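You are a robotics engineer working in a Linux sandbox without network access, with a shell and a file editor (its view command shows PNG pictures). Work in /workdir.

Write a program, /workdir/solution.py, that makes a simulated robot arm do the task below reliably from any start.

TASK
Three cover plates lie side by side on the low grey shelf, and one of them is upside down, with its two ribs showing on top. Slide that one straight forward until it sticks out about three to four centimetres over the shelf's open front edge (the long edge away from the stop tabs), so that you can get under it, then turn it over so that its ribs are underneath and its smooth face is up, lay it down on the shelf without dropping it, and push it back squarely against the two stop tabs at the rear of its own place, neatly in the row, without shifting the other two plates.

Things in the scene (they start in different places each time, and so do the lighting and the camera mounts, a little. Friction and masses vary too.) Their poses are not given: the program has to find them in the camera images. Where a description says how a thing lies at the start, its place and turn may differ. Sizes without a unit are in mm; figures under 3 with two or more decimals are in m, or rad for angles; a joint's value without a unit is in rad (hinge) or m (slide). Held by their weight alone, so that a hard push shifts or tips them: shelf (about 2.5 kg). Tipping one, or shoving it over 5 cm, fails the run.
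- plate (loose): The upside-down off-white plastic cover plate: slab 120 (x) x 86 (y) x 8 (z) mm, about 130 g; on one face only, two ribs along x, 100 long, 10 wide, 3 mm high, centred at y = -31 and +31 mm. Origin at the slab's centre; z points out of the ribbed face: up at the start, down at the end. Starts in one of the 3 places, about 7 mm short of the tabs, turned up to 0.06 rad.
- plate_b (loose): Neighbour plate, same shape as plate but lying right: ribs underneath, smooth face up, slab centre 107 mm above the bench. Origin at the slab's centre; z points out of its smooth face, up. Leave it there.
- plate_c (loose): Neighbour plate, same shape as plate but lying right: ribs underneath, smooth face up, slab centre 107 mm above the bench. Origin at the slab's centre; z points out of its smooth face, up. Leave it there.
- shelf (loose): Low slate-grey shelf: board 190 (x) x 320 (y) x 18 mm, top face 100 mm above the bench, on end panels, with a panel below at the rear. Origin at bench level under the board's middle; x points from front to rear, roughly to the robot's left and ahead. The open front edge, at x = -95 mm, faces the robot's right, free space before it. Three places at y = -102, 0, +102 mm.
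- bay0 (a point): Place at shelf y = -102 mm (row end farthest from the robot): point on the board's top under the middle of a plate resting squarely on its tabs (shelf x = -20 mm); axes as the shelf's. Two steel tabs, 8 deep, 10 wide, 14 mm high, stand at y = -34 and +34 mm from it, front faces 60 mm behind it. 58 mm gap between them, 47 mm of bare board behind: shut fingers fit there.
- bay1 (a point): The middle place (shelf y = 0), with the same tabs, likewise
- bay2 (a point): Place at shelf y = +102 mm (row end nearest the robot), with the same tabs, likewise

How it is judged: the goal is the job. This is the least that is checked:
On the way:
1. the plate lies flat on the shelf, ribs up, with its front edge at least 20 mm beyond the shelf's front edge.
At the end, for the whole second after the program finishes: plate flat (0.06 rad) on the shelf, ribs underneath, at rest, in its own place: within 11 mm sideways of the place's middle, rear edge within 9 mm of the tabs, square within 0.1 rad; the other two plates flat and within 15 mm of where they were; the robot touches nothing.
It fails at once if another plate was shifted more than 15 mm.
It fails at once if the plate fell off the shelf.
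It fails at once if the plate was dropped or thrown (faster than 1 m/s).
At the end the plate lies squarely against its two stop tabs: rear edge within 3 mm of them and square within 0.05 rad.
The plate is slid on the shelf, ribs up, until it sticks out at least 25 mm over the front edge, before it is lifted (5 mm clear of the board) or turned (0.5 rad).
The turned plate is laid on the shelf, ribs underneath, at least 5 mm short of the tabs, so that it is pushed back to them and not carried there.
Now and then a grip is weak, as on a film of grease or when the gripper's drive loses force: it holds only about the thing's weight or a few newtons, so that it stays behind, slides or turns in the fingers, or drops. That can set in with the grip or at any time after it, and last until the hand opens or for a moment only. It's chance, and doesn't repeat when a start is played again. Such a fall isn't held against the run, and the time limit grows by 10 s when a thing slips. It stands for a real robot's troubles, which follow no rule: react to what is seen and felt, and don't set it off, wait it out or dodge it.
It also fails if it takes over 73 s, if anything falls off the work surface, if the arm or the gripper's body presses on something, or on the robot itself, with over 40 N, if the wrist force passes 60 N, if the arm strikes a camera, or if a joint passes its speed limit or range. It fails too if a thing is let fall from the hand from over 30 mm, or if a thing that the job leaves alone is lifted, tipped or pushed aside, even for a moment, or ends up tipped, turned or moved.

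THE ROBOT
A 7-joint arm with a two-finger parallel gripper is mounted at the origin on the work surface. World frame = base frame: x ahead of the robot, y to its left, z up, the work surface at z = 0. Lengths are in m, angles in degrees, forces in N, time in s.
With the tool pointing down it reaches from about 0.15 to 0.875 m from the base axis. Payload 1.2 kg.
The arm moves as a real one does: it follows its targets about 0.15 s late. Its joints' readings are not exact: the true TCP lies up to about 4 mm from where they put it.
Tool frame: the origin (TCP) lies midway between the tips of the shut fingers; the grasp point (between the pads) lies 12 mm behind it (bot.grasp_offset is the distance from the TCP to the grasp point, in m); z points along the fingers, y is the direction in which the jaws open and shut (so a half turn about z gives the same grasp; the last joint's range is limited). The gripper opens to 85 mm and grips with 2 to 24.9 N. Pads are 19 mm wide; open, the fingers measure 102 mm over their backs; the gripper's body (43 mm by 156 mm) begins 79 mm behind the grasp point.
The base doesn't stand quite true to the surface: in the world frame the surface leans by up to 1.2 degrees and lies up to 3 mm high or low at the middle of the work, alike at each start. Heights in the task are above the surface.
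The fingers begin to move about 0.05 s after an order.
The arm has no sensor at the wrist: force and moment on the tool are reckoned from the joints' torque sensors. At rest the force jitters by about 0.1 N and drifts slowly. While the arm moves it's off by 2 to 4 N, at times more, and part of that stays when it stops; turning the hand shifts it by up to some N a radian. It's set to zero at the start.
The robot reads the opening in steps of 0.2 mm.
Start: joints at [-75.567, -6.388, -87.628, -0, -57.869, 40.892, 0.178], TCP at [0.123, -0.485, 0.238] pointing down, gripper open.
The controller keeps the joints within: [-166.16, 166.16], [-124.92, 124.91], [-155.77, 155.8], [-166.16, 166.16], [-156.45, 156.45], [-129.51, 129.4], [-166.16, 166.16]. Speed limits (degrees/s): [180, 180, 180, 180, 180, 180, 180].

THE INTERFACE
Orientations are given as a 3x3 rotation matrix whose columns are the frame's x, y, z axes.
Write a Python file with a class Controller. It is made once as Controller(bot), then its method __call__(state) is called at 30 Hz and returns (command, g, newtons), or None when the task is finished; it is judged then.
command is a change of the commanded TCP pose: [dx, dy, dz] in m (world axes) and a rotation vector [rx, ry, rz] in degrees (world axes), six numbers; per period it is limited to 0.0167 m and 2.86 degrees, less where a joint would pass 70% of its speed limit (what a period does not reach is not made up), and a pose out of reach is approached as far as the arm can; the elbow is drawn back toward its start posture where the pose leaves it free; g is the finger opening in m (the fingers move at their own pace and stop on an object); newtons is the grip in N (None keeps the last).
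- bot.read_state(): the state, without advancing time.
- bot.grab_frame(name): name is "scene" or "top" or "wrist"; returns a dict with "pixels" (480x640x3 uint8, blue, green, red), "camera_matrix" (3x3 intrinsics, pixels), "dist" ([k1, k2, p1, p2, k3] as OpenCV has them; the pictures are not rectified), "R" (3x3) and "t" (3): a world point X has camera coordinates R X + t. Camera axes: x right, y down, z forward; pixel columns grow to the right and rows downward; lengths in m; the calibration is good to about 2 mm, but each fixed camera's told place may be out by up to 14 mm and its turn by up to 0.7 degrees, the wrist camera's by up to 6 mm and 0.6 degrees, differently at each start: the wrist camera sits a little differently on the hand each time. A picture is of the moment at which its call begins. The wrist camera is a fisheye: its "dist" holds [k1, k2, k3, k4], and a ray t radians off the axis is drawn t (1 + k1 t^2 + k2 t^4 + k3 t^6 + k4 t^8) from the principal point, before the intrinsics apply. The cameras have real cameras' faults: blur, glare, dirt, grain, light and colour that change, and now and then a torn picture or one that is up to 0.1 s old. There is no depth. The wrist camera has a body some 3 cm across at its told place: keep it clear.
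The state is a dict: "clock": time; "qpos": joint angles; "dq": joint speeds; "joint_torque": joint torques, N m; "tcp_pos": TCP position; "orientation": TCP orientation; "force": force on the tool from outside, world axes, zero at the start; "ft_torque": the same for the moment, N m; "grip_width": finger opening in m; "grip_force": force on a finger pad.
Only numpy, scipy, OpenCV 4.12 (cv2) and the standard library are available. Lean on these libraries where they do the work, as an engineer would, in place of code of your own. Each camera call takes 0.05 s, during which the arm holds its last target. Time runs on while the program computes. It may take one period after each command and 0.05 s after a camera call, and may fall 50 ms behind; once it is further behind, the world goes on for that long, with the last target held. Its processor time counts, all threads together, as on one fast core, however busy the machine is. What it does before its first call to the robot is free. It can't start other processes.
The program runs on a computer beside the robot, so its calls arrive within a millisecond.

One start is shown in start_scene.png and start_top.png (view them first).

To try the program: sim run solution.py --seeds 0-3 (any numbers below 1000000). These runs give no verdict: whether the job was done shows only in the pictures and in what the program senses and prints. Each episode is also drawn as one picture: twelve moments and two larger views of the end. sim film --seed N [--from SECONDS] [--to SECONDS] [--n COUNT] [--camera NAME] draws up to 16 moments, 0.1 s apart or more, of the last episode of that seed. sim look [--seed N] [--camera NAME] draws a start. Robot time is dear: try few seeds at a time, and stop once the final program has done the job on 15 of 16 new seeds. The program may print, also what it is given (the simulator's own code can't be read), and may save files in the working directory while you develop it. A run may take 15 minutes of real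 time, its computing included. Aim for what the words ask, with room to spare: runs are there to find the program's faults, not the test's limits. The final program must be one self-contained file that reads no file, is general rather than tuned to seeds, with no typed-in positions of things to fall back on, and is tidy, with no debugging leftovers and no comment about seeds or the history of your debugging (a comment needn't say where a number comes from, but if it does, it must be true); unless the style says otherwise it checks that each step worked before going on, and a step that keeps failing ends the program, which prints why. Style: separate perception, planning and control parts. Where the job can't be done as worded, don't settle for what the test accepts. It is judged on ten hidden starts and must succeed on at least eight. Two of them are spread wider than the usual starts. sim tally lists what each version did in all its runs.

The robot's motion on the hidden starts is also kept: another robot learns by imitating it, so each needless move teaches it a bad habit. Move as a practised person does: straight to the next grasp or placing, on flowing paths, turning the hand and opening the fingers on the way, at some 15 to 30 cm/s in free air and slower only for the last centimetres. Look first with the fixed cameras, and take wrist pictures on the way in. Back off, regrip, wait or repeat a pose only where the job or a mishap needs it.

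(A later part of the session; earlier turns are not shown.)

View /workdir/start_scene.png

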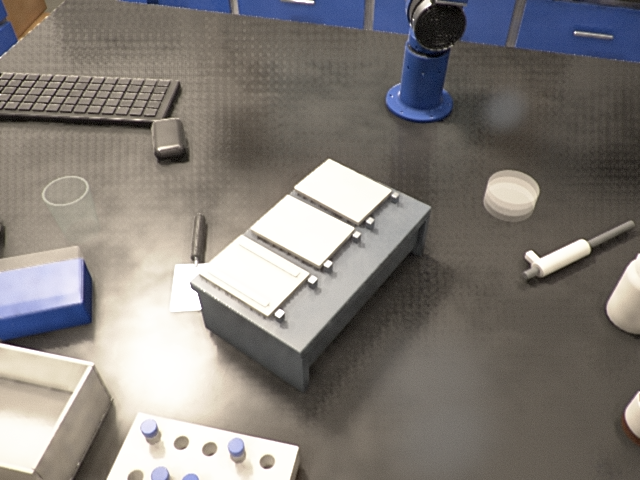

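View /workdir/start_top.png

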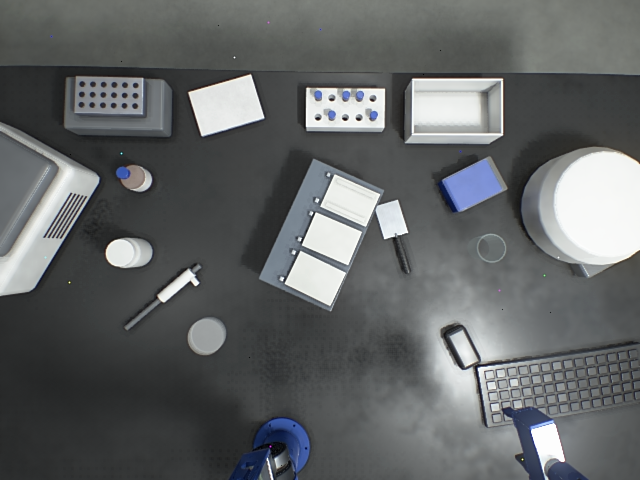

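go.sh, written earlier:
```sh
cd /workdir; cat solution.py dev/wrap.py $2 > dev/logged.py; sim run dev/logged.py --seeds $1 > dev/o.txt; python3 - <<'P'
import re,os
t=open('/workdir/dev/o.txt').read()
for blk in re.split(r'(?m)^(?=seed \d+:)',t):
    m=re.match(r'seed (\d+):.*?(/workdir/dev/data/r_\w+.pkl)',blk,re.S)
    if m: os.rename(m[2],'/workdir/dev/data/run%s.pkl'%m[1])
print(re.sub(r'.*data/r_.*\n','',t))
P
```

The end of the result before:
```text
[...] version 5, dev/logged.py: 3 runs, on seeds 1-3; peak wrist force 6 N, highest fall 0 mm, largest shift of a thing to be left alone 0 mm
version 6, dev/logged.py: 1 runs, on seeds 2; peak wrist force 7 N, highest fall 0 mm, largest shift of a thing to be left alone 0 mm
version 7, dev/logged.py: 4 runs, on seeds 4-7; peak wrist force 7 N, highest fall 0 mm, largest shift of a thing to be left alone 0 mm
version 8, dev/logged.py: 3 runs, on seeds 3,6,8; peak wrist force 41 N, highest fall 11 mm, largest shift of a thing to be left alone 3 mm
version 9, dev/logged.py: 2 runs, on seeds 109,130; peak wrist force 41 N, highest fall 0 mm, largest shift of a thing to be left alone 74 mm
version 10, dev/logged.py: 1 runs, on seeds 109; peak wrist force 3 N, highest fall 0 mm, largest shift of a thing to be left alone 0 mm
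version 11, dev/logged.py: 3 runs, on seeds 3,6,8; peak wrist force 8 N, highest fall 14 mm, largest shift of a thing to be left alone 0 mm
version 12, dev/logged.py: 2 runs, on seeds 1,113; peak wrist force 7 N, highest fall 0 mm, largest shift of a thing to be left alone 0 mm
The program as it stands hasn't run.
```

```bash
cd /workdir && sed -n 354,830p solution.py
```

```bash
cd /workdir && bash dev/go.sh 200-203
```

```text
                                flank & narrow))
            for middle in (upper, lower):
                parts.append(select(edge_set(body, middle, span, -EZ + 0 * outward, -1, 0.9, depth / 2),
                                    flank & ~narrow))
        edges = Edges(*map(np.concatenate, zip(*parts)))
        seen = np.ones(len(edges.body), bool)
        for end in (-1, 1):
            points = self.to_world(edges.body, edges.middle + end * edges.span, picture)
            seen &= self.unobstructed(picture, points, edges.body)
        return select(edges, seen)

    def _find(self, picture, image, edges, slide, window):
        """Look for the edges near where they are expected, sliding them together first.

        Returns the pixels found, the edges' normals in the picture, and which ones were found.
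        """
        camera = self.camera(picture)
        along = np.linspace(-1, 1, 7)[:, None]
        local = np.concatenate([edges.middle[:, None] + along * edges.span[:, None],
                                (edges.middle + MM * edges.outward)[:, None]], axis=1)
        uv = picture.project(camera, self.to_world(edges.body, local, picture))
        centre = uv[:, 3]
        normal = (uv[:, 6] - uv[:, 0])[:, ::-1] * [1, -1]
        normal /= np.linalg.norm(normal, axis=1, keepdims=True) + 1e-9
        normal *= np.sign(((uv[:, 7] - centre) * normal).sum(1))[:, None]

        reach = int(1.5 * slide) + window + 2
        offsets = np.arange(-reach - 1, reach + 2)
        profile = sample(image, uv[:, :7, None] + offsets[:, None] * normal[:, None, None]).mean(1)
        step, offsets = profile[:, 2:] - profile[:, :-2], offsets[1:-1]
        step = np.where(edges.sign[:, None] == 0, abs(step), edges.sign[:, None] * step)

        rows = np.arange(len(step))
        shifts = np.mgrid[-slide:slide + 1, -slide:slide + 1].reshape(2, -1)
        across = normal @ shifts
        votes = cv2.blur(np.sqrt(np.maximum(step, 0)), (3, 1)) / edges.sigma[:, None]
        expected = across[:, votes[rows[:, None], np.rint(across).astype(int) + reach].sum(0).argmax()]

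        distance = (offsets - expected[:, None]) / np.minimum(window, edges.limit)[:, None]
        peak = (step >= np.roll(step, 1, 1)) & (step > np.roll(step, -1, 1)) & (abs(distance) <= 1)
        merit = peak * step * np.exp(-distance ** 2)
        k = np.clip(merit.argmax(1), 1, len(offsets) - 2)
        before, at, after = step[rows, k - 1], step[rows, k], step[rows, k + 1]
        fraction = (before - after) / (2 * np.minimum(before - 2 * at + after, -1e-6))
        found = (merit.max(1) > 0) & (at > 6)
        return centre + normal * (offsets[k] + np.clip(fraction, -1, 1))[:, None], normal, found

    def _linearise(self, picture, edges, pixels, normal):
        """Distances in pixels from the modelled edges to the found ones, and their Jacobian."""
        camera, shelf, hand = self.camera(picture), self.pose(SHELF), self._hand(picture)
        points = self.to_world(edges.body, edges.middle, picture)
        uv = picture.project(camera, points[:, None] + 1e-5 * np.vstack([np.zeros(3), np.eye(3)]))
        gradient = ((uv[:, 1:] - uv[:, :1]) * normal[:, None]).sum(-1) / 1e-5

        def twist(centre, axes=np.eye(3)):
            return np.hstack([gradient @ axes, np.cross(points - centre, gradient) @ axes])

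        J = np.zeros((len(points), len(self.x)))
        on_shelf = (edges.body != HAND)[:, None]
        J[:, block(SHELF)] = on_shelf * twist(shelf.p)
        for bay in PLATES:
            J[:, block(bay)] = (edges.body == bay)[:, None] * twist(shelf.apply(self.pose(bay).p), shelf.R)
        if picture.name == "wrist":
            J[:, block(MOUNT)] = -twist(camera.p, hand.R)
            J[:, block(HAND)] = on_shelf * -twist(hand.p)
            J[:, AGE] = -J[:, block(HAND)] @ picture.velocity
        else:
            J[:, block(TOP if picture.name == "top" else SCENE)] = -twist(camera.p)
        J[:, BLOOM] = -edges.sign
        return ((pixels - uv[:, 0]) * normal).sum(1) - J[:, BLOOM] * self.x[BLOOM], J

    def fit(self, picture, image, edges, slide):
        """Update the estimate from one picture; return per edge piece whether it fitted.

        A picture in which too few of them fit (torn, blinded, blocked) is left out.
        """
        if len(edges.body) < 8:
            return np.zeros(len(edges.body), bool)
        self._forget(slice(BLOOM, AGE + 1), [0.6, 0.04])
        prior, information = self.x.copy(), np.linalg.inv(self.P)
        for slide, window in ((slide, 5), (0, 3)):
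            pixels, normal, found = self._find(picture, image, edges, slide, window)
            for tolerance in ((12, 4, 2) if slide else (2, 1.5)):
                error, J = self._linearise(picture, edges, pixels, normal)
                weight = found / (edges.sigma ** 2 + (error / tolerance) ** 2)
                total = information + J.T @ (weight[:, None] * J)
                self.x += np.linalg.solve(total, J.T @ (weight * error) - information @ (self.x - prior))
        fitted = found & (abs(error) < 2 * edges.sigma)
        surprise = (self.x - prior) @ information @ (self.x - prior)
        if fitted.mean() < 0.55 or surprise > 60:
            self.x = prior
            return np.zeros(len(fitted), bool)
        self.P = np.linalg.inv(total)
        return fitted


class Perception:
    """Answers the task's questions about shelf and plates."""

    WORK_AREA = level_pose(0.52, 0, BOARD_HEIGHT + 10 * MM)     # middle of the area searched
    WORK_REACH = (0.26, 0.32)

    def __init__(self):
        plate = tuple(PLATE_HALF[:2])
        row = [(1, HOME_X - START_GAP, y, *plate) for y in BAY_Y]
        self.shelf_search = PlanView(4 * MM, 0.205, row + [(0.25, 0, 0, *BOARD_HALF[:2])],
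                                     np.radians(np.arange(0, 121, 4)))
        self.plate_search = PlanView(3 * MM, 0.09, [(1, 0, 0, *plate)], np.radians(np.arange(-48, 49, 4)))
        self.estimate = None
        self.bay = None                 # the place of the plate to be turned
        self.ribs_up = True
        self.evidence = np.zeros(3)     # per place, that it holds that plate

    @property
    def plate(self):
        return self.estimate.pose(self.bay)

    def find_shelf(self, pictures):
        """Start the estimate from the fixed cameras' pictures; return how many were usable."""
        scores = self.shelf_search.scores([(p, p.told) for p in pictures], self.WORK_AREA, self.WORK_REACH)
        # The cameras disagree by centimetres, so each votes for the places around its matches too.
        slack = np.ones((9, 9), np.uint8)
        votes = sum(np.array([cv2.dilate(s, slack) + 0.2 * s for s in view]) for view in scores)
        found, _ = self.shelf_search.best(votes, self.WORK_AREA)
        self.estimate = Estimate(level_pose(*found.p[:2], BOARD_HEIGHT, found.yaw))
        fits = [self.look(picture, 24) for picture in pictures]
        for bay in PLATES:
            sharp = [p for p, (bodies, fitted) in zip(pictures, fits) if fitted[bodies == bay].sum() >= 15]
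            # The upside-down plate shows ribs, and its slab lies lower.
            self.evidence[bay] += (sum(self.rib_contrast(p, bay) for p in sharp)
                                   - 0.25 * self.estimate.pose(bay).p[2] / MM)
        return sum(fitted.any() for _, fitted in fits)

    def look(self, picture, slide=8):
        """Refine the estimate with a picture; return per edge piece its body and whether it fitted."""
        estimate = self.estimate
        if picture.name == "wrist":
            estimate.follow_hand(picture.hand)
        edges = estimate.shelf_edges(picture, [*PLATES, SHELF])
        return edges.body, estimate.fit(picture, picture.grey, edges, slide)

    def look_at_fingers(self, picture):
        """Find how the wrist camera sits on the hand from where it shows the blue fingertips."""
        edges = edge_set(HAND, *finger_outline(picture.opening), 1, 0.9)
        not_blue = 2 * picture.pixels[..., 2].astype(np.float32) - picture.pixels[..., 0]
        return self.estimate.fit(picture, not_blue, edges, 10).any()

    def rib_contrast(self, picture, bay):
        """How much more a plate's face is streaked where ribs would be than along its middle."""
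        estimate = self.estimate
        y, x = np.meshgrid(np.arange(-38, 39) * MM, np.arange(-44, 45, 2) * MM)
        face = estimate.pose(SHELF) @ estimate.pose(bay)
        points = face.apply(np.dstack([x, y, 0 * x + PLATE_HALF[2] + RIB_HEIGHT / 2]))
        rows = estimate.unobstructed(picture, points, bay).all(1)
        if rows.sum() < 12:
            return 0.0
        least_glared = picture.pixels.min(axis=2).astype(np.float32)
        profile = sample(least_glared, picture.project(estimate.camera(picture), points[rows])).mean(0)
        streak = abs(2 * profile[4:-4] - profile[:-8] - profile[8:])
        distance = abs(y[0, 4:-4])
        flanks = streak[abs(distance - RIB_Y[0]) < 4.5 * MM].max()
        return np.log((flanks + 1.5) / (streak[distance < 15 * MM].max() + 1.5))

    def choose_plate(self):
        """Pick the upside-down plate if the evidence is clear, which fixes each plate's height."""
        if self.evidence.max() - np.median(self.evidence) < 1.3:
            return False
        self.bay = int(self.evidence.argmax())
        for bay in PLATES:
            row = np.zeros(len(self.estimate.x))
            row[block(bay)][2] = 1
            height = RIBS_UP_Z if bay == self.bay else RIBS_DOWN_Z
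            self.estimate.constrain(row, height - self.estimate.pose(bay).p[2], 0.2 * MM)
        return True

    def note_touch(self, hand):
        """The fingertips touch the board with the joints reading this pose."""
        estimate = self.estimate
        estimate.follow_hand(hand)
        shelf = estimate.pose(SHELF)
        up, lever = shelf.R[:, 2], estimate.corrected(HAND, hand).p - shelf.p
        row = np.zeros(len(estimate.x))
        row[block(HAND)][:3] = up
        row[block(SHELF)] = np.r_[-up, np.cross(up, lever)]
        estimate.constrain(row, -up @ lever, 0.7 * MM)

    def find_plate(self, pictures, expected, doubt):
        """Find the moved plate in the plane of its expected pose; tell whether that worked.

        doubt: how far out of that plane it may be.
        """
        estimate = self.estimate
        views = [(p, estimate.camera(p)) for p in pictures]
        face = estimate.pose(SHELF) @ expected @ level_pose(0, 0, PLATE_HALF[2] / 2)
        score = self.plate_search.scores(views, face, (0.045, 0.045)).sum(0)
        estimate.restart(self.bay, [3 * MM, 3 * MM, doubt, 10 * doubt, 10 * doubt, 0.04],
                         self.plate_search.best(score, expected)[0])
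        estimate.loosen(SHELF, [0.7 * MM, 0.7 * MM, 0, 0, 0, 0.002])
        fits = [fitted[bodies == self.bay] for bodies, fitted in (self.look(p, 3) for p in pictures)]
        spread = np.sqrt(np.diag(estimate.P)[block(self.bay)][:2])
        return spread.max() < 2 * MM and any(fit.sum() >= max(7, 0.55 * len(fit)) for fit in fits)

    def judge_side(self, pictures):
        """Check which face of the plate is up; it takes clear evidence to overturn what is expected."""
        contrast = sum(self.rib_contrast(p, self.bay) for p in pictures)
        self.ribs_up = contrast > (0.9 if self.ribs_up else 2.2)


# ------------------------------------------------------------------------------------------------
# Planning
# ------------------------------------------------------------------------------------------------

FREE_SPEED = 0.28
TURN_SPEED = np.radians(78)
ACCELERATION = 0.6
SLIDE_SPEED = 0.06
TOUCH_SPEED = 0.02
PRESS_SPEED = 0.01

OVERHANG = 36 * MM          # how far the plate is slid out
SLID_OUT_X = FRONT_X - OVERHANG + PLATE_HALF[0]
EDGE_CLEARANCE = 10 * MM    # from the lower fingertip to the board's front edge
UNDER_CLEARANCE = 9 * MM    # from the lower finger to the plate, going in and out
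MAX_DEPTH = 28 * MM         # of the plate between the fingers
TURN_CLEARANCE = 9 * MM     # from the turning plate to the board
TOUCH_HEIGHT = 12 * MM      # from here the fingers feel their way down
SLIDE_HEIGHT = 3 * MM
PUSH_HEIGHT = 12 * MM       # the lower shut finger clears the board and meets the slab
PRESS_GAP = 6 * MM          # from here the plate feels its way to the tabs
OPEN = 85 * MM
GRIP_FORCE = 24.9

# A level hand would sweep its body 26 mm above the bench, where other things stand. Tipped down,
# it stays some 75 mm up; the lower finger then scoops up the plate's front as the fingers shut.
SCOOP_PITCH = np.radians(18)
PUSH_PITCH = np.radians(25)
DOWN = np.pi / 2


class Stance(namedtuple("Stance", "x y z yaw pitch roll", defaults=(0.0, 0.0, 0.0))):
    """The hand's pose in the shelf frame.

    With all angles zero the fingers point to the rear, one above the other, with the wrist camera
    toward the row's far end. Pitch tips them down. Roll runs from 0 to pi with the camera passing
    underneath, which is the half turn that the last joint's range allows.
    """

    LEVEL = np.array([EY, EZ, EX]).T

    @classmethod
    def of(cls, pose):
        yaw, pitch, roll = Rotation.from_matrix(pose.R @ cls.LEVEL.T).as_euler("ZYX")
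        return cls(*pose.p, yaw, pitch, (roll + np.pi / 2) % (2 * np.pi) - np.pi / 2)

    @property
    def pose(self):
        R = turn(self.yaw * EZ) @ turn(self.pitch * EY) @ turn(self.roll * EX) @ self.LEVEL
        return Pose(R, np.array(self[:3]))

    def shifted(self, shift):
        return Stance(*np.add(self[:3], shift), *self[3:])

    def advanced(self, distance):
        return self.shifted(distance * self.pose.R[:, 2])

    @property
    def square_roll(self):
        return np.pi * (self.roll > np.pi / 2)


class Path:
    """A B-spline from a stance past (stance, speed limit) control points, with its timing."""

    def __init__(self, start, points, end_speed=0.0):
        control = np.array([[*start, points[0][1]]] + [[*stance, speed] for stance, speed in points])
        degree = min(3, len(control) - 1)
        knots = np.r_[[0] * degree, np.linspace(0, 1, len(control) - degree + 1), [1] * degree]
        curve = BSpline(knots, control, degree)(np.linspace(0, 1, 200))
        self.stances = curve[:, :6]

        lever = FREE_SPEED / TURN_SPEED         # counts turning as travel
        steps = np.diff(self.stances, axis=0) * np.repeat([1, lever], 3)
        travel, turning = (np.linalg.norm(part, axis=1) + 1e-9 for part in np.hsplit(steps, 2))
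        length = np.hypot(travel, turning)
        limit = length * np.minimum(curve[1:, 6] / travel, FREE_SPEED / turning)
        bend = np.linalg.norm(np.diff(steps / length[:, None], axis=0), axis=1) / length[1:] + 1e-9
        speed = np.r_[0, np.minimum(limit[:-1], np.sqrt(2 * ACCELERATION / bend)), end_speed]
        gain = 2 * ACCELERATION * np.r_[0, np.cumsum(length)]
        speed = np.sqrt(np.minimum(np.minimum.accumulate(speed ** 2 - gain) + gain,
                                   np.minimum.accumulate((speed ** 2 + gain)[::-1])[::-1] - gain).clip(0))
        self.times = np.r_[0, np.cumsum(2 * length / (speed[1:] + speed[:-1]))]
        self.duration = self.times[-1]

    def at(self, t):
        return Stance(*(np.interp(t, self.times, column) for column in self.stances.T))


def lying(x, bay, ribs_up):
    """A plate lying square on the board, in line with a place."""
    return level_pose(x, BAY_Y[bay], RIBS_UP_Z if ribs_up else RIBS_DOWN_Z)


def overhang(plate):
    return FRONT_X - plate.apply(-PLATE_HALF[0] * EX)[0]


def tab_gap(plate):
    return HOME_X - plate.p[0]


def can_be_pushed_home(plate, bay):
    sideways = 7.5 * MM if tab_gap(plate) < PRESS_GAP else 5.5 * MM        # a long push may drift
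    return abs(plate.p[1] - BAY_Y[bay]) < sideways and abs(plate.yaw) < 0.1


def is_home(plate, bay):
    return can_be_pushed_home(plate, bay) and tab_gap(plate) < 2.8 * MM and abs(plate.yaw) < 0.035


def raised(plate, ribs_up, clearance=0.0, pitch=SCOOP_PITCH, roll=0.0):
    """A lying plate with its front raised, rolled, and its lowest corner this far above the board."""
    rib = [RIB_HALF_LENGTH, RIB_Y[1], RIBS_DOWN_Z if ribs_up else -RIBS_DOWN_Z]
    corners = np.array([[x, side * y, z] for x, y, z in (PLATE_HALF, PLATE_HALF * [1, 1, -1], rib)
                        for side in (-1, 1)])
    R = turn(plate.yaw * EZ) @ turn(pitch * EY) @ turn(roll * EX)
    x, y, _ = plate.apply((1 - np.cos(pitch)) * PLATE_HALF[0] * EX)
    return Pose(R, np.array([x, y, clearance - (corners @ R[2]).min()]))


class Grip:
    """How the hand holds the plate, and the stances that follow from it."""

    def __init__(self, on_plate, ribs_up):
        """on_plate: the hand's stance in the plate's frame, whose z points up while it lies."""
        self.on_plate = on_plate._replace(z=0, pitch=0, roll=on_plate.square_roll)
        self.ribs_up = ribs_up
        self.depth = on_plate.x + PLATE_HALF[0]
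        self.corner_lead = FINGER_HALF_WIDTH * abs(np.sin(on_plate.yaw))

    @classmethod
    def choose(cls, plate, ribs_up, roll):
        """The middle of the front edge. The hand follows a skewed plate only half way round."""
        room = overhang(plate) - EDGE_CLEARANCE - FINGER_HALF_WIDTH * abs(np.sin(plate.yaw / 2))
        depth = min(room / np.cos(SCOOP_PITCH), MAX_DEPTH)
        return cls(Stance(depth - PLATE_HALF[0], 0, 0, -plate.yaw / 2, 0, roll), ribs_up)

    def holding(self, plate):
        return Stance.of(plate @ self.on_plate.pose)

    def shut(self, plate, clearance=0.0):
        """Holding the lying plate scooped up, with its rear end on the board or this far above."""
        return self.holding(raised(plate, self.ribs_up, clearance))

    def open(self, plate):
        """With the fingers wide open and the lower one under the lying plate."""
        edge, scooped = -PLATE_HALF * [1, 0, 1], raised(plate, self.ribs_up)
        pad = scooped.apply(edge - (OPEN / 2 - PLATE_HALF[2]) * EZ)
        return self.shut(plate).shifted(plate.apply(edge) - UNDER_CLEARANCE * EZ - pad)

    def clear(self, plate):
        """Drawn back from there until the fingers can shut in front of the plate."""
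        swing = OPEN / 2 * np.tan(SCOOP_PITCH)
        return self.open(plate).advanced(-self.depth - swing - 2 * self.corner_lead - 10 * MM)

    def resting_place(self, bay):
        """Where to lay the plate so that the lower finger clears the board's edge."""
        reach = self.depth * np.cos(SCOOP_PITCH) + self.corner_lead + EDGE_CLEARANCE
        return lying(FRONT_X - min(reach, OVERHANG + 5 * MM) + PLATE_HALF[0], bay, self.ribs_up)


def path_behind_plate(start, plate, bay):
    """To shut fingers pointing down, just above the board behind the plate."""
    y = np.clip(plate.p[1], BAY_Y[bay] - 14 * MM, BAY_Y[bay] + 14 * MM)
    rear = plate.p[0] + PLATE_HALF[0] / np.cos(plate.yaw) + FINGER_HALF_WIDTH * abs(np.tan(plate.yaw))
    goal = Stance(rear + FINGER_THICK + 8 * MM, y, TOUCH_HEIGHT, pitch=DOWN)
    points = []
    if start.pitch < DOWN / 2:
        above = start._replace(z=0.09)
        points = [(above, 0.15), (above._replace(roll=0, yaw=0, pitch=DOWN / 3), FREE_SPEED)]
    elif start.z < 0.05:
        points = [(start._replace(z=0.05), 0.1)]
    points += [(goal._replace(z=0.10), FREE_SPEED), (goal._replace(z=0.055), 0.16),
               (goal._replace(z=0.03), 0.07), (goal, 0.03)]
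    return Path(start, points, end_speed=TOUCH_SPEED)


def path_slide(start):
    """From behind the plate straight forward, until it sticks out."""
    level = start._replace(z=SLIDE_HEIGHT)
    goal = level._replace(x=SLID_OUT_X + PLATE_HALF[0] + FINGER_THICK)
    points = [level.shifted(3 * MM * EZ), level.shifted(-4 * MM * EX), goal]
    return Path(start, [(point, SLIDE_SPEED) for point in points])


def path_under_plate(start, plate, grip):
    """To open fingers, one above and one below the plate's front edge."""
    goal, before = grip.open(plate), grip.clear(plate)
    points = []
    if start.pitch > DOWN / 2:
        points = [(start._replace(z=0.045), 0.16),
                  (before._replace(x=(start.x + before.x) / 2, z=0.085, pitch=0.62 * DOWN), FREE_SPEED),
                  (before._replace(z=0.07, pitch=0.3 * DOWN), 0.2)]
    return Path(start, points + [(before, 0.12), (goal.advanced(-grip.depth), 0.08), (goal, 0.05)])


def path_straight(start, goal, speed):
    return Path(start, [(goal, speed)])


def path_turn(start, plate, grip, bay):
    """Half a turn about the plate's length, its lowest corner just clear of its own place.

    Should the plate slip in the fingers, it then sinks onto the board and can't fall far.
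    """
    goal = lying(SLID_OUT_X, bay, True)
    half_turn = np.pi - 2 * start.square_roll
    points = [(grip.shut(plate, 0.6 * TURN_CLEARANCE), 0.08)]
    for share in np.linspace(0, 1, 13)[1:]:
        aligned = min(1.0, 3 * share)
        place = level_pose(*(plate.p + aligned * (goal.p - plate.p)), (1 - aligned) * plate.yaw)
        pitch = SCOOP_PITCH * (1 - 0.5 * np.sin(share * np.pi))
        points.append((grip.holding(raised(place, True, TURN_CLEARANCE, pitch, share * half_turn)), 0.15))
    return Path(start, points)


def path_lay(start, place, grip):
    """Square the held plate up over its resting place and set its rear end down."""
    heights = (TURN_CLEARANCE, TURN_CLEARANCE / 2, 0)
    return Path(start, [(grip.shut(place, h), speed) for h, speed in zip(heights, (0.07, 0.04, 0.025))])


def path_push(start, plate):
    """Shut fingers to the plate's front edge, and on until it is nearly at the tabs.

    A plate that already touches one tab is pushed on its other side, to swing it square.
    """
    side = 25 * MM * np.sign(plate.yaw) if tab_gap(plate) < PRESS_GAP else 0.0
    x, y, _ = plate.apply(np.array([-PLATE_HALF[0], side, 0]))
    meet = Stance(x, y, PUSH_HEIGHT, 0, PUSH_PITCH, start.square_roll)
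    before = meet._replace(x=min(x, FRONT_X) - 12 * MM)
    goal = meet._replace(x=max(HOME_X - PLATE_HALF[0] - PRESS_GAP, x - 3 * MM))
    points = [(before, 0.1), (before.shifted(3 * MM * EX), SLIDE_SPEED),
              (goal.shifted(-5 * MM * EX), SLIDE_SPEED), (goal, 0.02)]
    return Path(start, points, end_speed=PRESS_SPEED)


# ------------------------------------------------------------------------------------------------
# Control
# ------------------------------------------------------------------------------------------------

LAG = 0.165                 # of the arm behind its targets
MAX_STEP, MAX_TURN = 0.0165, np.radians(2.83)
MAX_FORCE = 28.0
MAX_TRIES = 3

Record = namedtuple("Record", "clock hand force pad_force command")


def limited(vector, size):
    return vector * min(1.0, size / (np.linalg.norm(vector) + 1e-12))


def difference(a, b):
    return np.r_[a.p - b.p, rotvec(a.R @ b.R.T)]


class Arm:
    """Moves the hand in the shelf frame. Its motions are generators that yield once a period."""

    def __init__(self):
        self.state = None
        self.history = deque(maxlen=30)
        self.command = None         # the first reading plus all changes commanded since
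        self.offset = np.zeros(6)   # from there to the pose the robot's controller really aims at,
        self.calibrating = False    # which is learnt while this is set
        self.stance = None          # the pose wanted, in the shelf frame
        self.anchor = None          # the shelf frame in use, which glides to ...
```

```text
seed 200: ran (17.97 s, 0.11 s of it while the program computed)
  peaks (forces smoothed over 0.04 s; joint_speed as a share of its limit): {'wrist_N': 2.76, 'joint_speed': 0.46}
  printed:
     0.00 shelf [564.   10.6 100.1] 56.6 bay 0 [7.5 0.  0.1] [-9.4 -0.7  4.  -1.9] [-8.7  0.3  7.   1.4] [-9.7  0.8  7.   0.3]
     4.81 feel True [  47.7 -102.6    2.5]
     5.97 plate True [-51.2  -4.5   4.    0.9] overhang 36.2
     8.89 grasp None w 7.9 f 24.8 [ 0.5  0.8 -1.5] [1.3 2.3 1. ] [ -49.5   22.2 -100.2   67.   -54.4   39.3  -34.3]
    11.89 plate True [-52.3   0.5  32.9  -0.1] overhang 34.3
    13.62 plate True [-51.5  -0.2   7.   -0.3] overhang 36.5
          side [0.5, 0.1] False
    15.86 feel True [ -80.5 -101.4   11.7]
    16.43 plate True [-1.5  1.2  7.   1.3] overhang -13.5
    Done: the plate lies smooth face up against its tabs.
    16.43 end [-1.4  1.5  7.1  1.7] [-9.   0.4  7.1  1.5] [-10.1   1.    7.1   0.3] shelf [570.   15.4 101.8]
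seed 201: ran (18.15 s, 0.08 s of it while the program computed)
  peaks (forces smoothed over 0.04 s; joint_speed as a share of its limit): {'wrist_N': 6.82, 'joint_speed': 0.45}
  printed:
     0.00 shelf [590.2 -21.   99.4] 63.2 bay 1 [0.2 6.2 0. ] [-6.6  1.8  7.  -0.8] [-7.3  0.3  4.   0.4] [-8.7 -1.4  7.   0.3]
     4.82 feel True [49.1  0.2  2.1]
     6.02 plate True [-51.1   0.4   4.    0.2] overhang 36.1
     8.93 grasp None w 7.9 f 24.8 [ 0.7  0.8 -1.1] [1.3 1.7 0.5] [ -52.4   20.7 -101.4   61.6  -57.7   43.1  -37.6]
    11.93 plate True [-53.1   1.1  31.6  -0.7] overhang 35.1
    13.67 plate True [-52.3   0.1   7.    0.4] overhang 37.3
          side [0.0, 0.1] False
    16.03 feel True [-79.6   0.2  11.6]
    16.60 plate True [-0.9  0.8  7.   1. ] overhang -14.1
    Done: the plate lies smooth face up against its tabs.
    16.60 end [-6.5  1.5  7.2 -0.7] [-0.9  0.8  7.   1. ] [-9.2 -1.4  7.1  0.4] shelf [590.7 -28.9 100.6]
seed 202: ran (17.77 s, 0.1 s of it while the program computed)
  peaks (forces smoothed over 0.04 s; joint_speed as a share of its limit): {'wrist_N': 6.54, 'joint_speed': 0.46}
  printed:
     0.00 shelf [549.4 -46.8  98.8] 57.6 bay 0 [6.8 0.  0.5] [-7.8 -0.3  4.  -0.3] [-8.2  1.2  7.   0.1] [-8.5 -0.6  7.   0.2]
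     4.70 feel True [  48.3 -102.5    2.8]
     5.87 plate True [-50.1  -2.1   4.    0.6] overhang 35.1
     8.78 grasp None w 7.9 f 24.8 [ 0.6  0.6 -1.4] [-1.7 -0.4 -2.9] [-54.2  25.9 -94.3  63.6 -55.1  43.5 -34.2]
    11.78 plate True [-53.1  -0.5  32.5   0.3] overhang 35.0
    13.52 plate True [-51.1  -0.3   7.   -0.8] overhang 36.1
          side [-0.5, -0.2] False
    15.65 feel True [ -81.6 -101.    11.5]
    16.22 plate True [-1.8  2.4  7.   1.5] overhang -13.2
    Done: the plate lies smooth face up against its tabs.
    16.22 end [-1.8  2.4  7.   1.5] [-8.3  1.1  7.1  0.2] [-8.7 -0.8  7.   0.3] shelf [549.2 -45.6 100.5]
seed 203: ran (18.47 s, 0.17 s of it while the program computed)
  peaks (forces smoothed over 0.04 s; joint_speed as a share of its limit): {'wrist_N': 5.78, 'joint_speed': 0.62}
  printed:
     0.00 shelf [593.2  87.1 100.2] 55.5 bay 2 [0.1 0.  7.1] [-7.  -1.6  7.   0.5] [-8.5  0.6  7.  -0.5] [-7.9  1.9  4.1 -0.8]
     5.01 feel True [ 49.  103.3   6.6]
     6.14 plate True [-51.6  -0.5   3.9   0.9] overhang 36.6
     9.09 grasp None w 7.9 f 24.9 [ 0.1  0.8 -1.3] [ 0.2  0.9 -3.6] [ -50.8  -12.2 -137.8   67.   -61.3   31.   -37.8]
    12.09 plate True [-53.6  -1.4  32.5  -0.9] overhang 35.5
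    13.86 plate True [-51.6   2.5   7.1  -0.3] overhang 36.6
          side [0.4, 0.1] False
    16.36 feel True [-78.4 105.4  10.9]
    16.93 plate True [-0.7  2.3  7.1  1.1] overhang -14.3
    Done: the plate lies smooth face up against its tabs.
    16.93 end [-6.7 -2.   7.2  0.4] [-7.5 -0.3  7.2 -0.6] [-0.6  2.2  7.2  1. ] shelf [591.4  82.1 102.4]
seed 200 drawn, picture: /workdir/pics/film_37_200.png
seed 201 drawn, picture: /workdir/pics/film_37_201.png
seed 202 drawn, picture: /workdir/pics/film_37_202.png
seed 203 drawn, picture: /workdir/pics/film_37_203.png
4 run
```

View /workdir/pics/film_37_200.png

```bash
cd /workdir && cat dev/lg.py dev/v.py dev/dr.py; python3 dev/lg.py 200 14.8 16.4 1; python3 dev/lg.py 202 14.8 16.0 1
```

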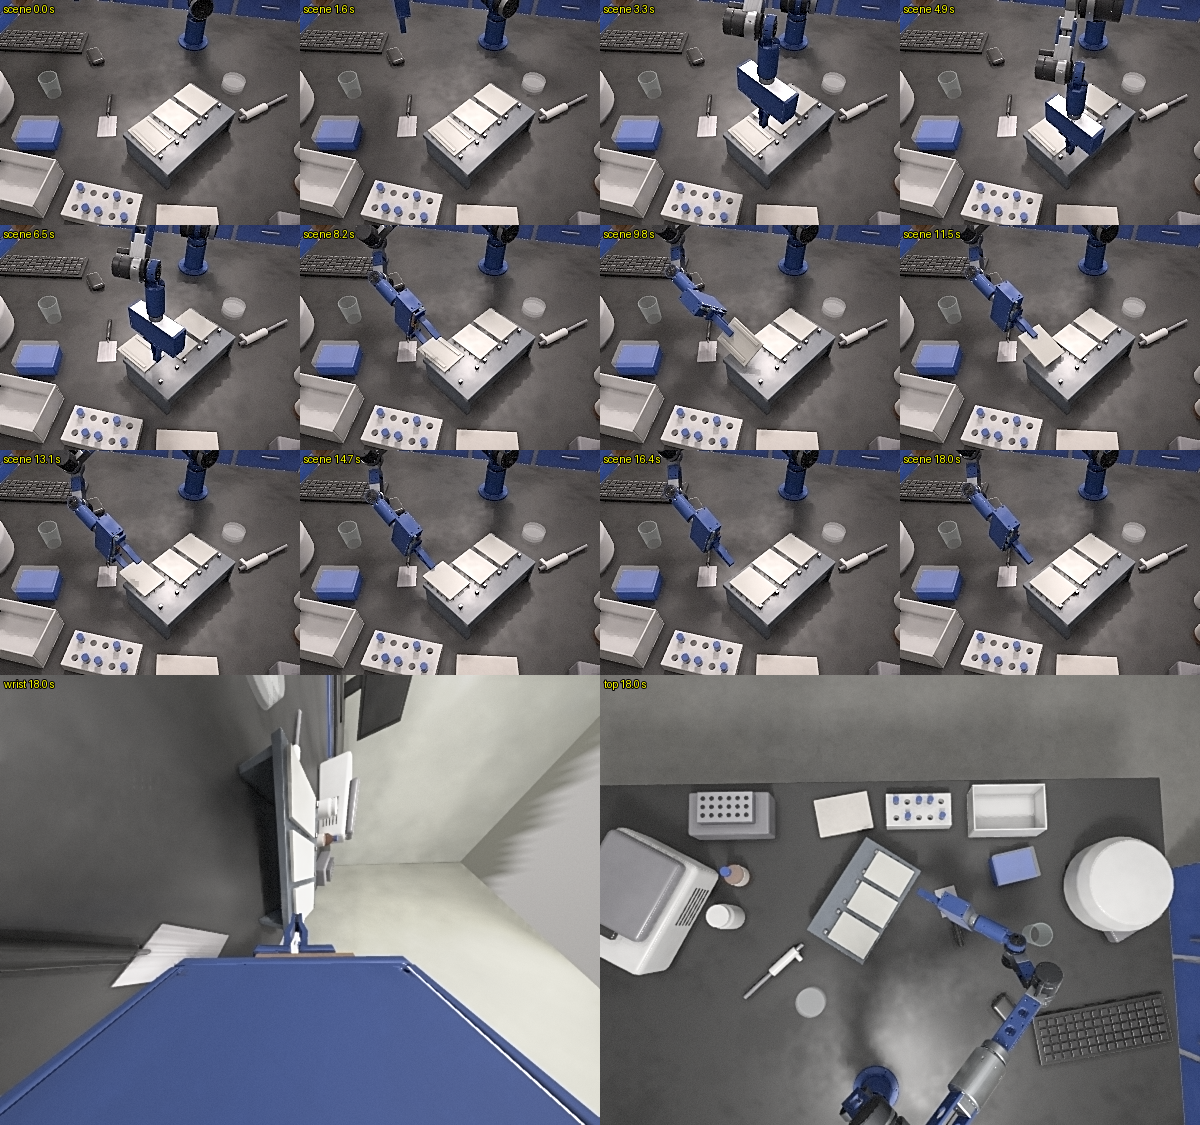

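```text
import sys,pickle,numpy as np
np.set_printoptions(precision=1,suppress=True,linewidth=220,formatter={'float':lambda v:'%6.1f'%v})
log,pics,ev=pickle.load(open('dev/data/run%s.pkl'%sys.argv[1],'rb'));a,b,k=float(sys.argv[2]),float(sys.argv[3]),int(sys.argv[4])
for r in [r for r in log if a<=r['clock']<=b][::k]:
    print('%5.2f'%r['clock'],r['stance'][:3]*1e3,np.degrees(r['stance'][3:]),'pos',r['pos']*1e3,'short',r['short']*1e3,'f',r['f'],'w %.1f %.2f'%(r['grip_width']*1e3,r['grip_force']))
import sys,pickle; sys.path.insert(0,'.')
from solution import *
np.set_printoptions(precision=1,suppress=True,linewidth=220)
def load(seed):
    log,pics,ev=pickle.load(open('dev/data/run%s.pkl'%seed,'rb')); out=[]
    for t,d in pics:
        p=Picture.__new__(Picture); p.__dict__.update(d); p.told=Pose(*p.told); p.hand=Pose(*p.hand); p.t=t
        p.grey=cv2.cvtColor(p.pixels,cv2.COLOR_BGR2GRAY).astype(np.float32); out.append(p)
    return log,out,ev
def est(ev,k=-1):
    e=Estimate(level_pose(0,0,0)); e.x=ev[k][2]; e.nominal={a:(Pose(*b) if b is not None else None) for a,b in ev[k][3].items()}; return e
def plan(e,p,z=.011,s=.0005):
    x,y=np.meshgrid(np.arange(-.16,.11,s),np.arange(-.18,.18,s))
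    return cv2.remap(p.pixels,p.project(e.camera(p),e.pose(SHELF).apply(np.dstack([x,y,0*x+z]))).astype(np.float32),None,cv2.INTER_CUBIC)
def fresh(ps,e0=None):
    P=Perception(); P.find_shelf(ps[:2]); return P
if __name__=='__main__':
    log,ps,ev=load(sys.argv[1]); e=est(ev,1); print([(round(p.t,1),p.name) for p in ps])
    for r in log[:14:2]: print(r['clock'],r['tcp_pos']*1e3)
    f=[p for p in ps if p.name=='scene']; g=[p for p in ps if p.name=='top']
    rows=[]
    for q in(f,g):
        a,b=plan(e,q[0]),plan(e,q[-1]); rows.append(np.hstack([a,b,np.dstack([a[...,1],a[...,1],b[...,1]])]))
    cv2.imwrite('dev/m.png',np.vstack(rows))
import sys; sys.path.insert(0,'dev')
from v import *
def draw(e,p,bodies=[0,1,2,3],z=3):
    ed=e.shelf_edges(p,bodies); px,n,f=e._find(p,p.grey,ed,0,3); c=e.camera(p)
    A=p.project(c,e.to_world(ed.body,ed.middle-ed.span,p));B=p.project(c,e.to_world(ed.body,ed.middle+ed.span,p))
    o=np.clip(((A.max(0)+A.min(0))/2-[150,125]).astype(int),0,[340,230]); im=cv2.resize(p.pixels[o[1]:o[1]+250,o[0]:o[0]+300],None,fx=z,fy=z,interpolation=cv2.INTER_CUBIC)
    q=lambda u:tuple(((u-o+.5)*z-.5).round().astype(int))
    for a,b,u,ff in zip(A,B,px,f):
        cv2.line(im,q(a),q(b),(0,0,255),1)
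        if ff: cv2.circle(im,q(u),2,(0,200,0),-1)
    cv2.putText(im,'%s %.1f'%(p.name,p.t),(5,20),0,.7,(0,200,255),2)
    return im
if __name__=='__main__':
    log,ps,ev=load(sys.argv[1]); print([(i,round(p.t,1),p.name) for i,p in enumerate(ps)]); ims=[]
    for i in map(int,sys.argv[2:]):
        k=[k for k,v in enumerate(ev) if v[0]>i and v[1]==ps[i].name][0]; ims.append(draw(est(ev,k),ps[i]))
    ims+=[ims[0]*0]*(len(ims)%2); cv2.imwrite('dev/m.png',np.vstack([np.hstack(ims[i:i+2]) for i in range(0,len(ims),2)]))
14.82 [ -96.5 -101.9   12.0] [   0.0   25.0  180.0] pos [-105.0 -101.4   11.6] short [  -0.2   -0.5    0.4] f [   1.0   -0.4    2.8] w 0.4 0.15
14.86 [ -94.9 -101.9   12.0] [   0.0   25.0  180.0] pos [-103.2 -101.4   11.6] short [  -0.2   -0.5    0.4] f [   1.1   -1.4    1.8] w 0.4 0.15
14.89 [ -93.4 -101.9   12.0] [   0.0   25.0  180.0] pos [-101.4 -101.4   11.6] short [  -0.2   -0.5    0.4] f [   1.1   -0.3    0.5] w 0.4 0.15
14.93 [ -92.0 -101.9   12.0] [   0.0   25.0  180.0] pos [ -99.6 -101.4   11.6] short [  -0.2   -0.5    0.4] f [   0.9    0.5    0.6] w 0.4 0.15
14.96 [ -90.6 -101.9   12.0] [   0.0   25.0  180.0] pos [ -97.9 -101.4   11.6] short [  -0.1   -0.5    0.4] f [   1.3    0.0    0.1] w 0.4 0.15
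14.99 [ -89.4 -101.9   12.0] [   0.0   25.0  180.0] pos [ -96.3 -101.4   11.6] short [  -0.1   -0.5    0.4] f [   1.0   -0.2    0.6] w 0.4 0.15
15.03 [ -88.3 -101.9   12.0] [   0.0   25.0  180.0] pos [ -94.7 -101.5   11.7] short [  -0.1   -0.5    0.3] f [   0.4   -0.5    0.8] w 0.4 0.15
15.06 [ -87.3 -101.9   12.0] [   0.0   25.0  180.0] pos [ -93.2 -101.5   11.6] short [  -0.1   -0.5    0.4] f [   0.7   -0.3    1.5] w 0.4 0.15
15.09 [ -86.5 -101.9   12.0] [   0.0   25.0  180.0] pos [ -91.8 -101.5   11.7] short [  -0.1   -0.5    0.3] f [   1.2   -1.4    1.6] w 0.4 0.15
15.12 [ -86.0 -101.9   12.0] [   0.0   25.0  180.0] pos [ -90.5 -101.5   11.6] short [  -0.1   -0.5    0.4] f [   2.4   -1.2    1.5] w 0.4 0.15
15.16 [ -85.7 -101.9   12.0] [   0.0   25.0  180.0] pos [ -89.3 -101.4   11.7] short [  -0.1   -0.5    0.3] f [   1.6   -0.3    1.2] w 0.4 0.15
15.19 [ -85.3 -101.9   12.0] [   0.0   25.0  180.0] pos [ -88.2 -101.4   11.7] short [  -0.0   -0.5    0.3] f [   1.4   -0.6    1.0] w 0.4 0.14
15.22 [ -85.0 -101.9   12.0] [   0.0   25.0  180.0] pos [ -87.3 -101.4   11.7] short [   0.0   -0.5    0.3] f [   0.7   -0.4    1.7] w 0.4 0.14
15.26 [ -84.7 -101.9   12.0] [   0.0   25.0  180.0] pos [ -86.5 -101.4   11.7] short [   0.1   -0.5    0.3] f [   0.7   -0.4    0.8] w 0.4 0.15
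15.29 [ -84.3 -101.9   12.0] [   0.0   25.0  180.0] pos [ -86.0 -101.4   11.7] short [  -0.0   -0.5    0.3] f [   0.7   -0.5    1.8] w 0.4 0.15
15.32 [ -84.0 -101.9   12.0] [   0.0   25.0  180.0] pos [ -85.5 -101.5   11.6] short [  -0.2   -0.4    0.4] f [   1.5   -0.4    1.7] w 0.4 0.15
15.36 [ -83.7 -101.9   12.0] [   0.0   25.0  180.0] pos [ -85.1 -101.5   11.6] short [  -0.2   -0.4    0.4] f [   1.6   -0.7    1.7] w 0.4 0.15
15.39 [ -83.3 -101.9   12.0] [   0.0   25.0  180.0] pos [ -84.7 -101.5   11.6] short [  -0.3   -0.4    0.4] f [   2.2   -0.1    1.6] w 0.4 0.15
15.43 [ -83.0 -101.9   12.0] [   0.0   25.0  180.0] pos [ -84.3 -101.5   11.6] short [  -0.3   -0.4    0.4] f [   2.0   -0.5    1.8] w 0.4 0.15
15.46 [ -82.7 -101.9   12.0] [   0.0   25.0  180.0] pos [ -84.0 -101.5   11.6] short [  -0.3   -0.4    0.4] f [   2.2   -0.6    1.4] w 0.4 0.15
15.49 [ -82.3 -101.9   12.0] [   0.0   25.0  180.0] pos [ -83.7 -101.5   11.6] short [  -0.3   -0.4    0.4] f [   2.1   -0.2    1.1] w 0.4 0.15
15.53 [ -82.0 -101.9   12.0] [   0.0   25.0  180.0] pos [ -83.3 -101.6   11.6] short [  -0.3   -0.4    0.4] f [   2.3   -0.7    1.2] w 0.4 0.15
15.56 [ -81.7 -101.9   12.0] [   0.0   25.0  180.0] pos [ -83.0 -101.6   11.6] short [  -0.3   -0.4    0.4] f [   2.5   -0.3    1.7] w 0.4 0.15
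15.59 [ -81.3 -101.9   12.0] [   0.0   25.0  180.0] pos [ -82.6 -101.6   11.6] short [  -0.3   -0.4    0.4] f [   1.7   -0.3    2.2] w 0.4 0.15
15.62 [ -81.0 -101.9   12.0] [   0.0   25.0  180.0] pos [ -82.3 -101.6   11.6] short [  -0.3   -0.4    0.4] f [   1.4   -0.5    2.7] w 0.4 0.15
15.66 [ -80.7 -101.9   12.0] [   0.0   25.0  180.0] pos [ -82.0 -101.6   11.6] short [  -0.3   -0.4    0.4] f [   1.8   -0.6    3.1] w 0.4 0.15
15.69 [ -80.3 -101.9   12.0] [   0.0   25.0  180.0] pos [ -81.6 -101.6   11.7] short [  -0.4   -0.4    0.3] f [   2.0   -0.5    3.1] w 0.4 0.15
15.72 [ -80.0 -101.9   12.0] [   0.0   25.0  180.0] pos [ -81.3 -101.5   11.6] short [  -0.4   -0.4    0.4] f [   2.7   -0.8    2.6] w 0.4 0.15
15.76 [ -79.7 -101.9   12.0] [   0.0   25.0  180.0] pos [ -81.0 -101.6   11.6] short [  -0.4   -0.4    0.4] f [   2.0   -1.2    1.8] w 0.4 0.15
15.79 [ -79.3 -101.9   12.0] [   0.0   25.0  180.0] pos [ -80.7 -101.5   11.6] short [  -0.3   -0.4    0.4] f [   1.3    0.2    1.8] w 0.4 0.68
15.82 [ -79.0 -101.9   12.0] [   0.0   25.0  180.0] pos [ -80.5 -101.4   11.6] short [  -0.1   -0.5    0.4] f [   1.5   -0.2    1.3] w 0.4 0.70
15.86 [ -80.9 -101.9   12.1] [   0.0   25.0  180.0] pos [ -80.5 -101.4   11.7] short [   0.2   -0.5    0.3] f [   1.8   -0.5    1.2] w 0.4 0.45
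15.89 [ -81.8 -101.9   12.6] [   0.0   25.0  180.0] pos [ -80.6 -101.5   11.7] short [   0.6   -0.4    0.3] f [   2.1   -0.4    1.0] w 0.4 0.45
15.93 [ -83.3 -101.9   13.3] [   0.0   25.0  180.0] pos [ -80.6 -101.7   11.6] short [   1.0   -0.3    0.4] f [   2.0   -0.2    1.0] w 0.4 0.38
15.96 [ -85.4 -101.9   14.3] [   0.0   25.0  180.0] pos [ -80.6 -101.7   11.7] short [   1.3   -0.2    0.3] f [   2.0   -0.2    1.1] w 0.4 0.40
15.99 [ -88.1 -101.9   15.5] [   0.0   25.0  180.0] pos [ -80.6 -101.7   11.7] short [   1.5   -0.2    0.3] f [   1.9   -0.4    1.1] w 0.4 0.36
16.02 [ -91.4 -101.9   17.1] [   0.0   25.0  180.0] pos [ -80.6 -101.7   11.7] short [  -0.3   -0.2    0.5] f [   2.6   -0.6    0.8] w 0.4 0.31
16.06 [ -95.3 -101.9   18.9] [   0.0   25.0  180.0] pos [ -80.8 -101.6   12.0] short [  -1.0   -0.4    0.6] f [   3.7   -1.1    0.6] w 0.4 0.00
16.09 [ -99.8 -101.9   21.0] [   0.0   25.0  180.0] pos [ -81.9 -100.5   12.9] short [  -1.5   -1.5    0.4] f [   2.8    0.5   -0.1] w 0.4 0.00
16.12 [-104.3 -101.9   23.1] [   0.0   25.0  180.0] pos [ -83.9  -99.7   13.4] short [  -1.6   -2.2    0.9] f [   2.9   -0.1    1.1] w 0.4 0.00
16.16 [-108.6 -101.9   25.1] [   0.0   25.0  180.0] pos [ -86.7  -99.3   14.0] short [  -1.6   -2.6    1.6] f [   1.1   -0.6    1.4] w 0.4 0.00
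16.19 [-112.2 -101.9   26.8] [   0.0   25.0  180.0] pos [ -90.0  -99.1   15.4] short [  -1.7   -2.9    1.8] f [   3.0   -0.8    1.0] w 0.4 0.00
16.23 [-115.2 -101.9   28.2] [   0.0   25.0  180.0] pos [ -93.8  -99.1   17.2] short [  -1.8   -2.8    1.8] f [   2.9   -0.5   -0.3] w 0.4 0.00
16.26 [-117.6 -101.9   29.3] [   0.0   25.0  180.0] pos [ -97.9  -99.6   19.2] short [  -2.2   -2.4    1.9] f [   3.6    1.5    2.1] w 0.4 0.00
16.29 [-119.4 -101.9   30.1] [   0.0   25.0  180.0] pos [-102.1 -100.1   21.2] short [  -2.5   -1.8    2.0] f [   1.7    0.4    1.0] w 0.4 0.00
16.32 [-120.6 -101.9   30.7] [   0.0   25.0  180.0] pos [-106.1 -100.6   23.2] short [  -2.7   -1.3    1.9] f [   0.5    0.1    0.4] w 0.4 0.00
16.36 [-121.2 -101.9   31.0] [   0.0   25.0  180.0] pos [-109.8 -101.0   25.0] short [  -2.6   -0.9    1.8] f [   1.3   -1.1   -0.1] w 0.4 0.00
16.39 [-121.3 -101.9   31.0] [   0.0   25.0  180.0] pos [-113.2 -101.4   26.6] short [  -2.1   -0.6    1.6] f [   1.6   -1.4    0.7] w 0.4 0.00
14.82 [ -91.6 -101.5   12.0] [   0.0   25.0  180.0] pos [ -99.1 -101.0   11.6] short [  -0.2   -0.5    0.4] f [  -2.5   -0.1   -2.5] w 0.4 0.19
14.85 [ -90.3 -101.5   12.0] [   0.0   25.0  180.0] pos [ -97.5 -101.0   11.6] short [  -0.2   -0.4    0.4] f [  -3.3   -1.0   -1.4] w 0.4 0.18
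14.88 [ -89.1 -101.5   12.0] [   0.0   25.0  180.0] pos [ -95.9 -101.1   11.5] short [  -0.2   -0.4    0.5] f [  -2.1   -0.5   -1.1] w 0.4 0.18
14.92 [ -88.0 -101.5   12.0] [   0.0   25.0  180.0] pos [ -94.3 -101.0   11.5] short [  -0.1   -0.4    0.5] f [  -2.4   -1.1   -0.8] w 0.4 0.18
14.95 [ -87.1 -101.5   12.0] [   0.0   25.0  180.0] pos [ -92.8 -101.0   11.5] short [  -0.1   -0.4    0.5] f [  -1.1   -0.9   -1.4] w 0.4 0.19
14.98 [ -86.3 -101.5   12.0] [   0.0   25.0  180.0] pos [ -91.4 -101.0   11.5] short [  -0.1   -0.5    0.5] f [  -0.3   -1.5   -2.0] w 0.4 0.18
15.02 [ -86.0 -101.5   12.0] [   0.0   25.0  180.0] pos [ -90.1 -101.0   11.5] short [  -0.1   -0.4    0.5] f [  -1.1   -0.8   -1.4] w 0.4 0.17
15.05 [ -85.7 -101.5   12.0] [   0.0   25.0  180.0] pos [ -89.0 -101.0   11.5] short [  -0.1   -0.4    0.5] f [   0.2   -0.4   -1.3] w 0.4 0.18
15.08 [ -85.3 -101.5   12.0] [   0.0   25.0  180.0] pos [ -87.9 -101.0   11.5] short [  -0.1   -0.5    0.5] f [  -0.9   -0.6   -1.0] w 0.4 0.17
15.12 [ -85.0 -101.5   12.0] [   0.0   25.0  180.0] pos [ -87.0 -101.0   11.5] short [   0.0   -0.5    0.5] f [  -0.7   -0.8   -1.0] w 0.4 0.17
15.15 [ -84.7 -101.5   12.0] [   0.0   25.0  180.0] pos [ -86.4 -101.0   11.5] short [   0.1   -0.5    0.5] f [  -0.8   -0.8   -0.5] w 0.4 0.18
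15.18 [ -84.3 -101.5   12.0] [   0.0   25.0  180.0] pos [ -85.9 -101.0   11.5] short [  -0.1   -0.4    0.5] f [  -1.3   -1.3   -0.2] w 0.4 0.17
15.22 [ -84.0 -101.5   12.0] [   0.0   25.0  180.0] pos [ -85.4 -101.1   11.5] short [  -0.2   -0.4    0.5] f [  -1.4   -1.6   -0.3] w 0.4 0.18
15.25 [ -83.7 -101.5   12.0] [   0.0   25.0  180.0] pos [ -85.0 -101.1   11.5] short [  -0.3   -0.4    0.5] f [  -0.4   -1.2   -0.2] w 0.4 0.18
15.28 [ -83.3 -101.5   12.0] [   0.0   25.0  180.0] pos [ -84.6 -101.1   11.5] short [  -0.3   -0.4    0.5] f [  -1.1   -1.2    0.2] w 0.4 0.18
15.32 [ -83.0 -101.5   12.0] [   0.0   25.0  180.0] pos [ -84.3 -101.1   11.5] short [  -0.3   -0.4    0.5] f [  -1.4   -1.7    0.5] w 0.4 0.18
15.35 [ -82.7 -101.5   12.0] [   0.0   25.0  180.0] pos [ -84.0 -101.1   11.5] short [  -0.4   -0.3    0.5] f [  -1.9   -1.4    0.3] w 0.4 0.19
15.38 [ -82.3 -101.5   12.0] [   0.0   25.0  180.0] pos [ -83.6 -101.1   11.5] short [  -0.4   -0.3    0.5] f [  -1.9   -1.1    0.3] w 0.4 0.19
15.42 [ -82.0 -101.5   12.0] [   0.0   25.0  180.0] pos [ -83.3 -101.1   11.5] short [  -0.4   -0.3    0.5] f [  -1.9   -1.5   -0.4] w 0.4 0.19
15.45 [ -81.7 -101.5   12.0] [   0.0   25.0  180.0] pos [ -83.0 -101.1   11.5] short [  -0.4   -0.3    0.5] f [  -1.8   -1.5   -1.1] w 0.4 0.19
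15.48 [ -81.3 -101.5   12.0] [   0.0   25.0  180.0] pos [ -82.6 -101.1   11.5] short [  -0.4   -0.3    0.5] f [  -1.7   -1.3   -1.5] w 0.4 0.19
15.52 [ -81.0 -101.5   12.0] [   0.0   25.0  180.0] pos [ -82.3 -101.2   11.5] short [  -0.4   -0.3    0.5] f [  -1.9   -1.0   -1.8] w 0.4 0.19
15.55 [ -80.7 -101.5   12.0] [   0.0   25.0  180.0] pos [ -81.9 -101.1   11.5] short [  -0.4   -0.3    0.5] f [  -2.1   -1.2   -2.3] w 0.4 0.19
15.58 [ -80.3 -101.5   12.0] [   0.0   25.0  180.0] pos [ -81.6 -101.1   11.5] short [  -0.4   -0.4    0.5] f [  -3.6   -1.4   -2.1] w 0.4 0.79
15.62 [ -80.0 -101.5   12.0] [   0.0   25.0  180.0] pos [ -81.6 -101.0   11.5] short [  -0.1   -0.5    0.5] f [  -2.9   -1.0   -2.2] w 0.4 0.61
15.65 [ -81.9 -101.5   12.1] [   0.0   25.0  180.0] pos [ -81.6 -101.0   11.5] short [   0.3   -0.5    0.5] f [  -2.4   -1.0   -2.3] w 0.4 0.35
15.68 [ -82.8 -101.5   12.6] [   0.0   25.0  180.0] pos [ -81.6 -101.0   11.5] short [   0.6   -0.5    0.5] f [  -2.4   -0.7   -2.1] w 0.4 0.41
15.72 [ -84.3 -101.5   13.3] [   0.0   25.0  180.0] pos [ -81.6 -101.0   11.5] short [   0.9   -0.5    0.5] f [  -2.4   -0.5   -1.9] w 0.4 0.35
15.75 [ -86.4 -101.5   14.3] [   0.0   25.0  180.0] pos [ -81.6 -101.0   11.5] short [   1.3   -0.4    0.5] f [  -2.6   -0.7   -2.1] w 0.4 0.42
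15.78 [ -89.1 -101.5   15.5] [   0.0   25.0  180.0] pos [ -81.6 -101.0   11.5] short [   1.5   -0.4    0.5] f [  -2.3   -0.8   -2.0] w 0.4 0.36
15.82 [ -92.5 -101.5   17.1] [   0.0   25.0  180.0] pos [ -81.6 -101.0   11.5] short [  -0.3   -0.4    0.6] f [  -2.1   -0.7   -2.1] w 0.4 0.30
15.85 [ -96.4 -101.5   18.9] [   0.0   25.0  180.0] pos [ -81.7 -101.0   11.6] short [  -1.2   -0.5    1.0] f [  -0.6   -1.4   -2.6] w 0.4 0.02
15.88 [-100.8 -101.5   21.0] [   0.0   25.0  180.0] pos [ -82.5  -99.9   12.2] short [  -1.9   -1.5    1.1] f [   0.5    0.0   -1.6] w 0.4 0.00
15.92 [-105.4 -101.5   23.1] [   0.0   25.0  180.0] pos [ -84.4  -98.9   12.8] short [  -2.2   -2.6    1.5] f [   0.6    0.1   -2.1] w 0.4 0.00
15.95 [-109.6 -101.5   25.1] [   0.0   25.0  180.0] pos [ -87.2  -98.9   13.7] short [  -2.1   -2.6    1.9] f [   0.1    0.0   -1.3] w 0.4 0.00
15.98 [-113.2 -101.5   26.8] [   0.0   25.0  180.0] pos [ -90.6  -99.1   15.3] short [  -2.1   -2.4    1.9] f [   0.5    0.3   -0.5] w 0.4 0.00
```

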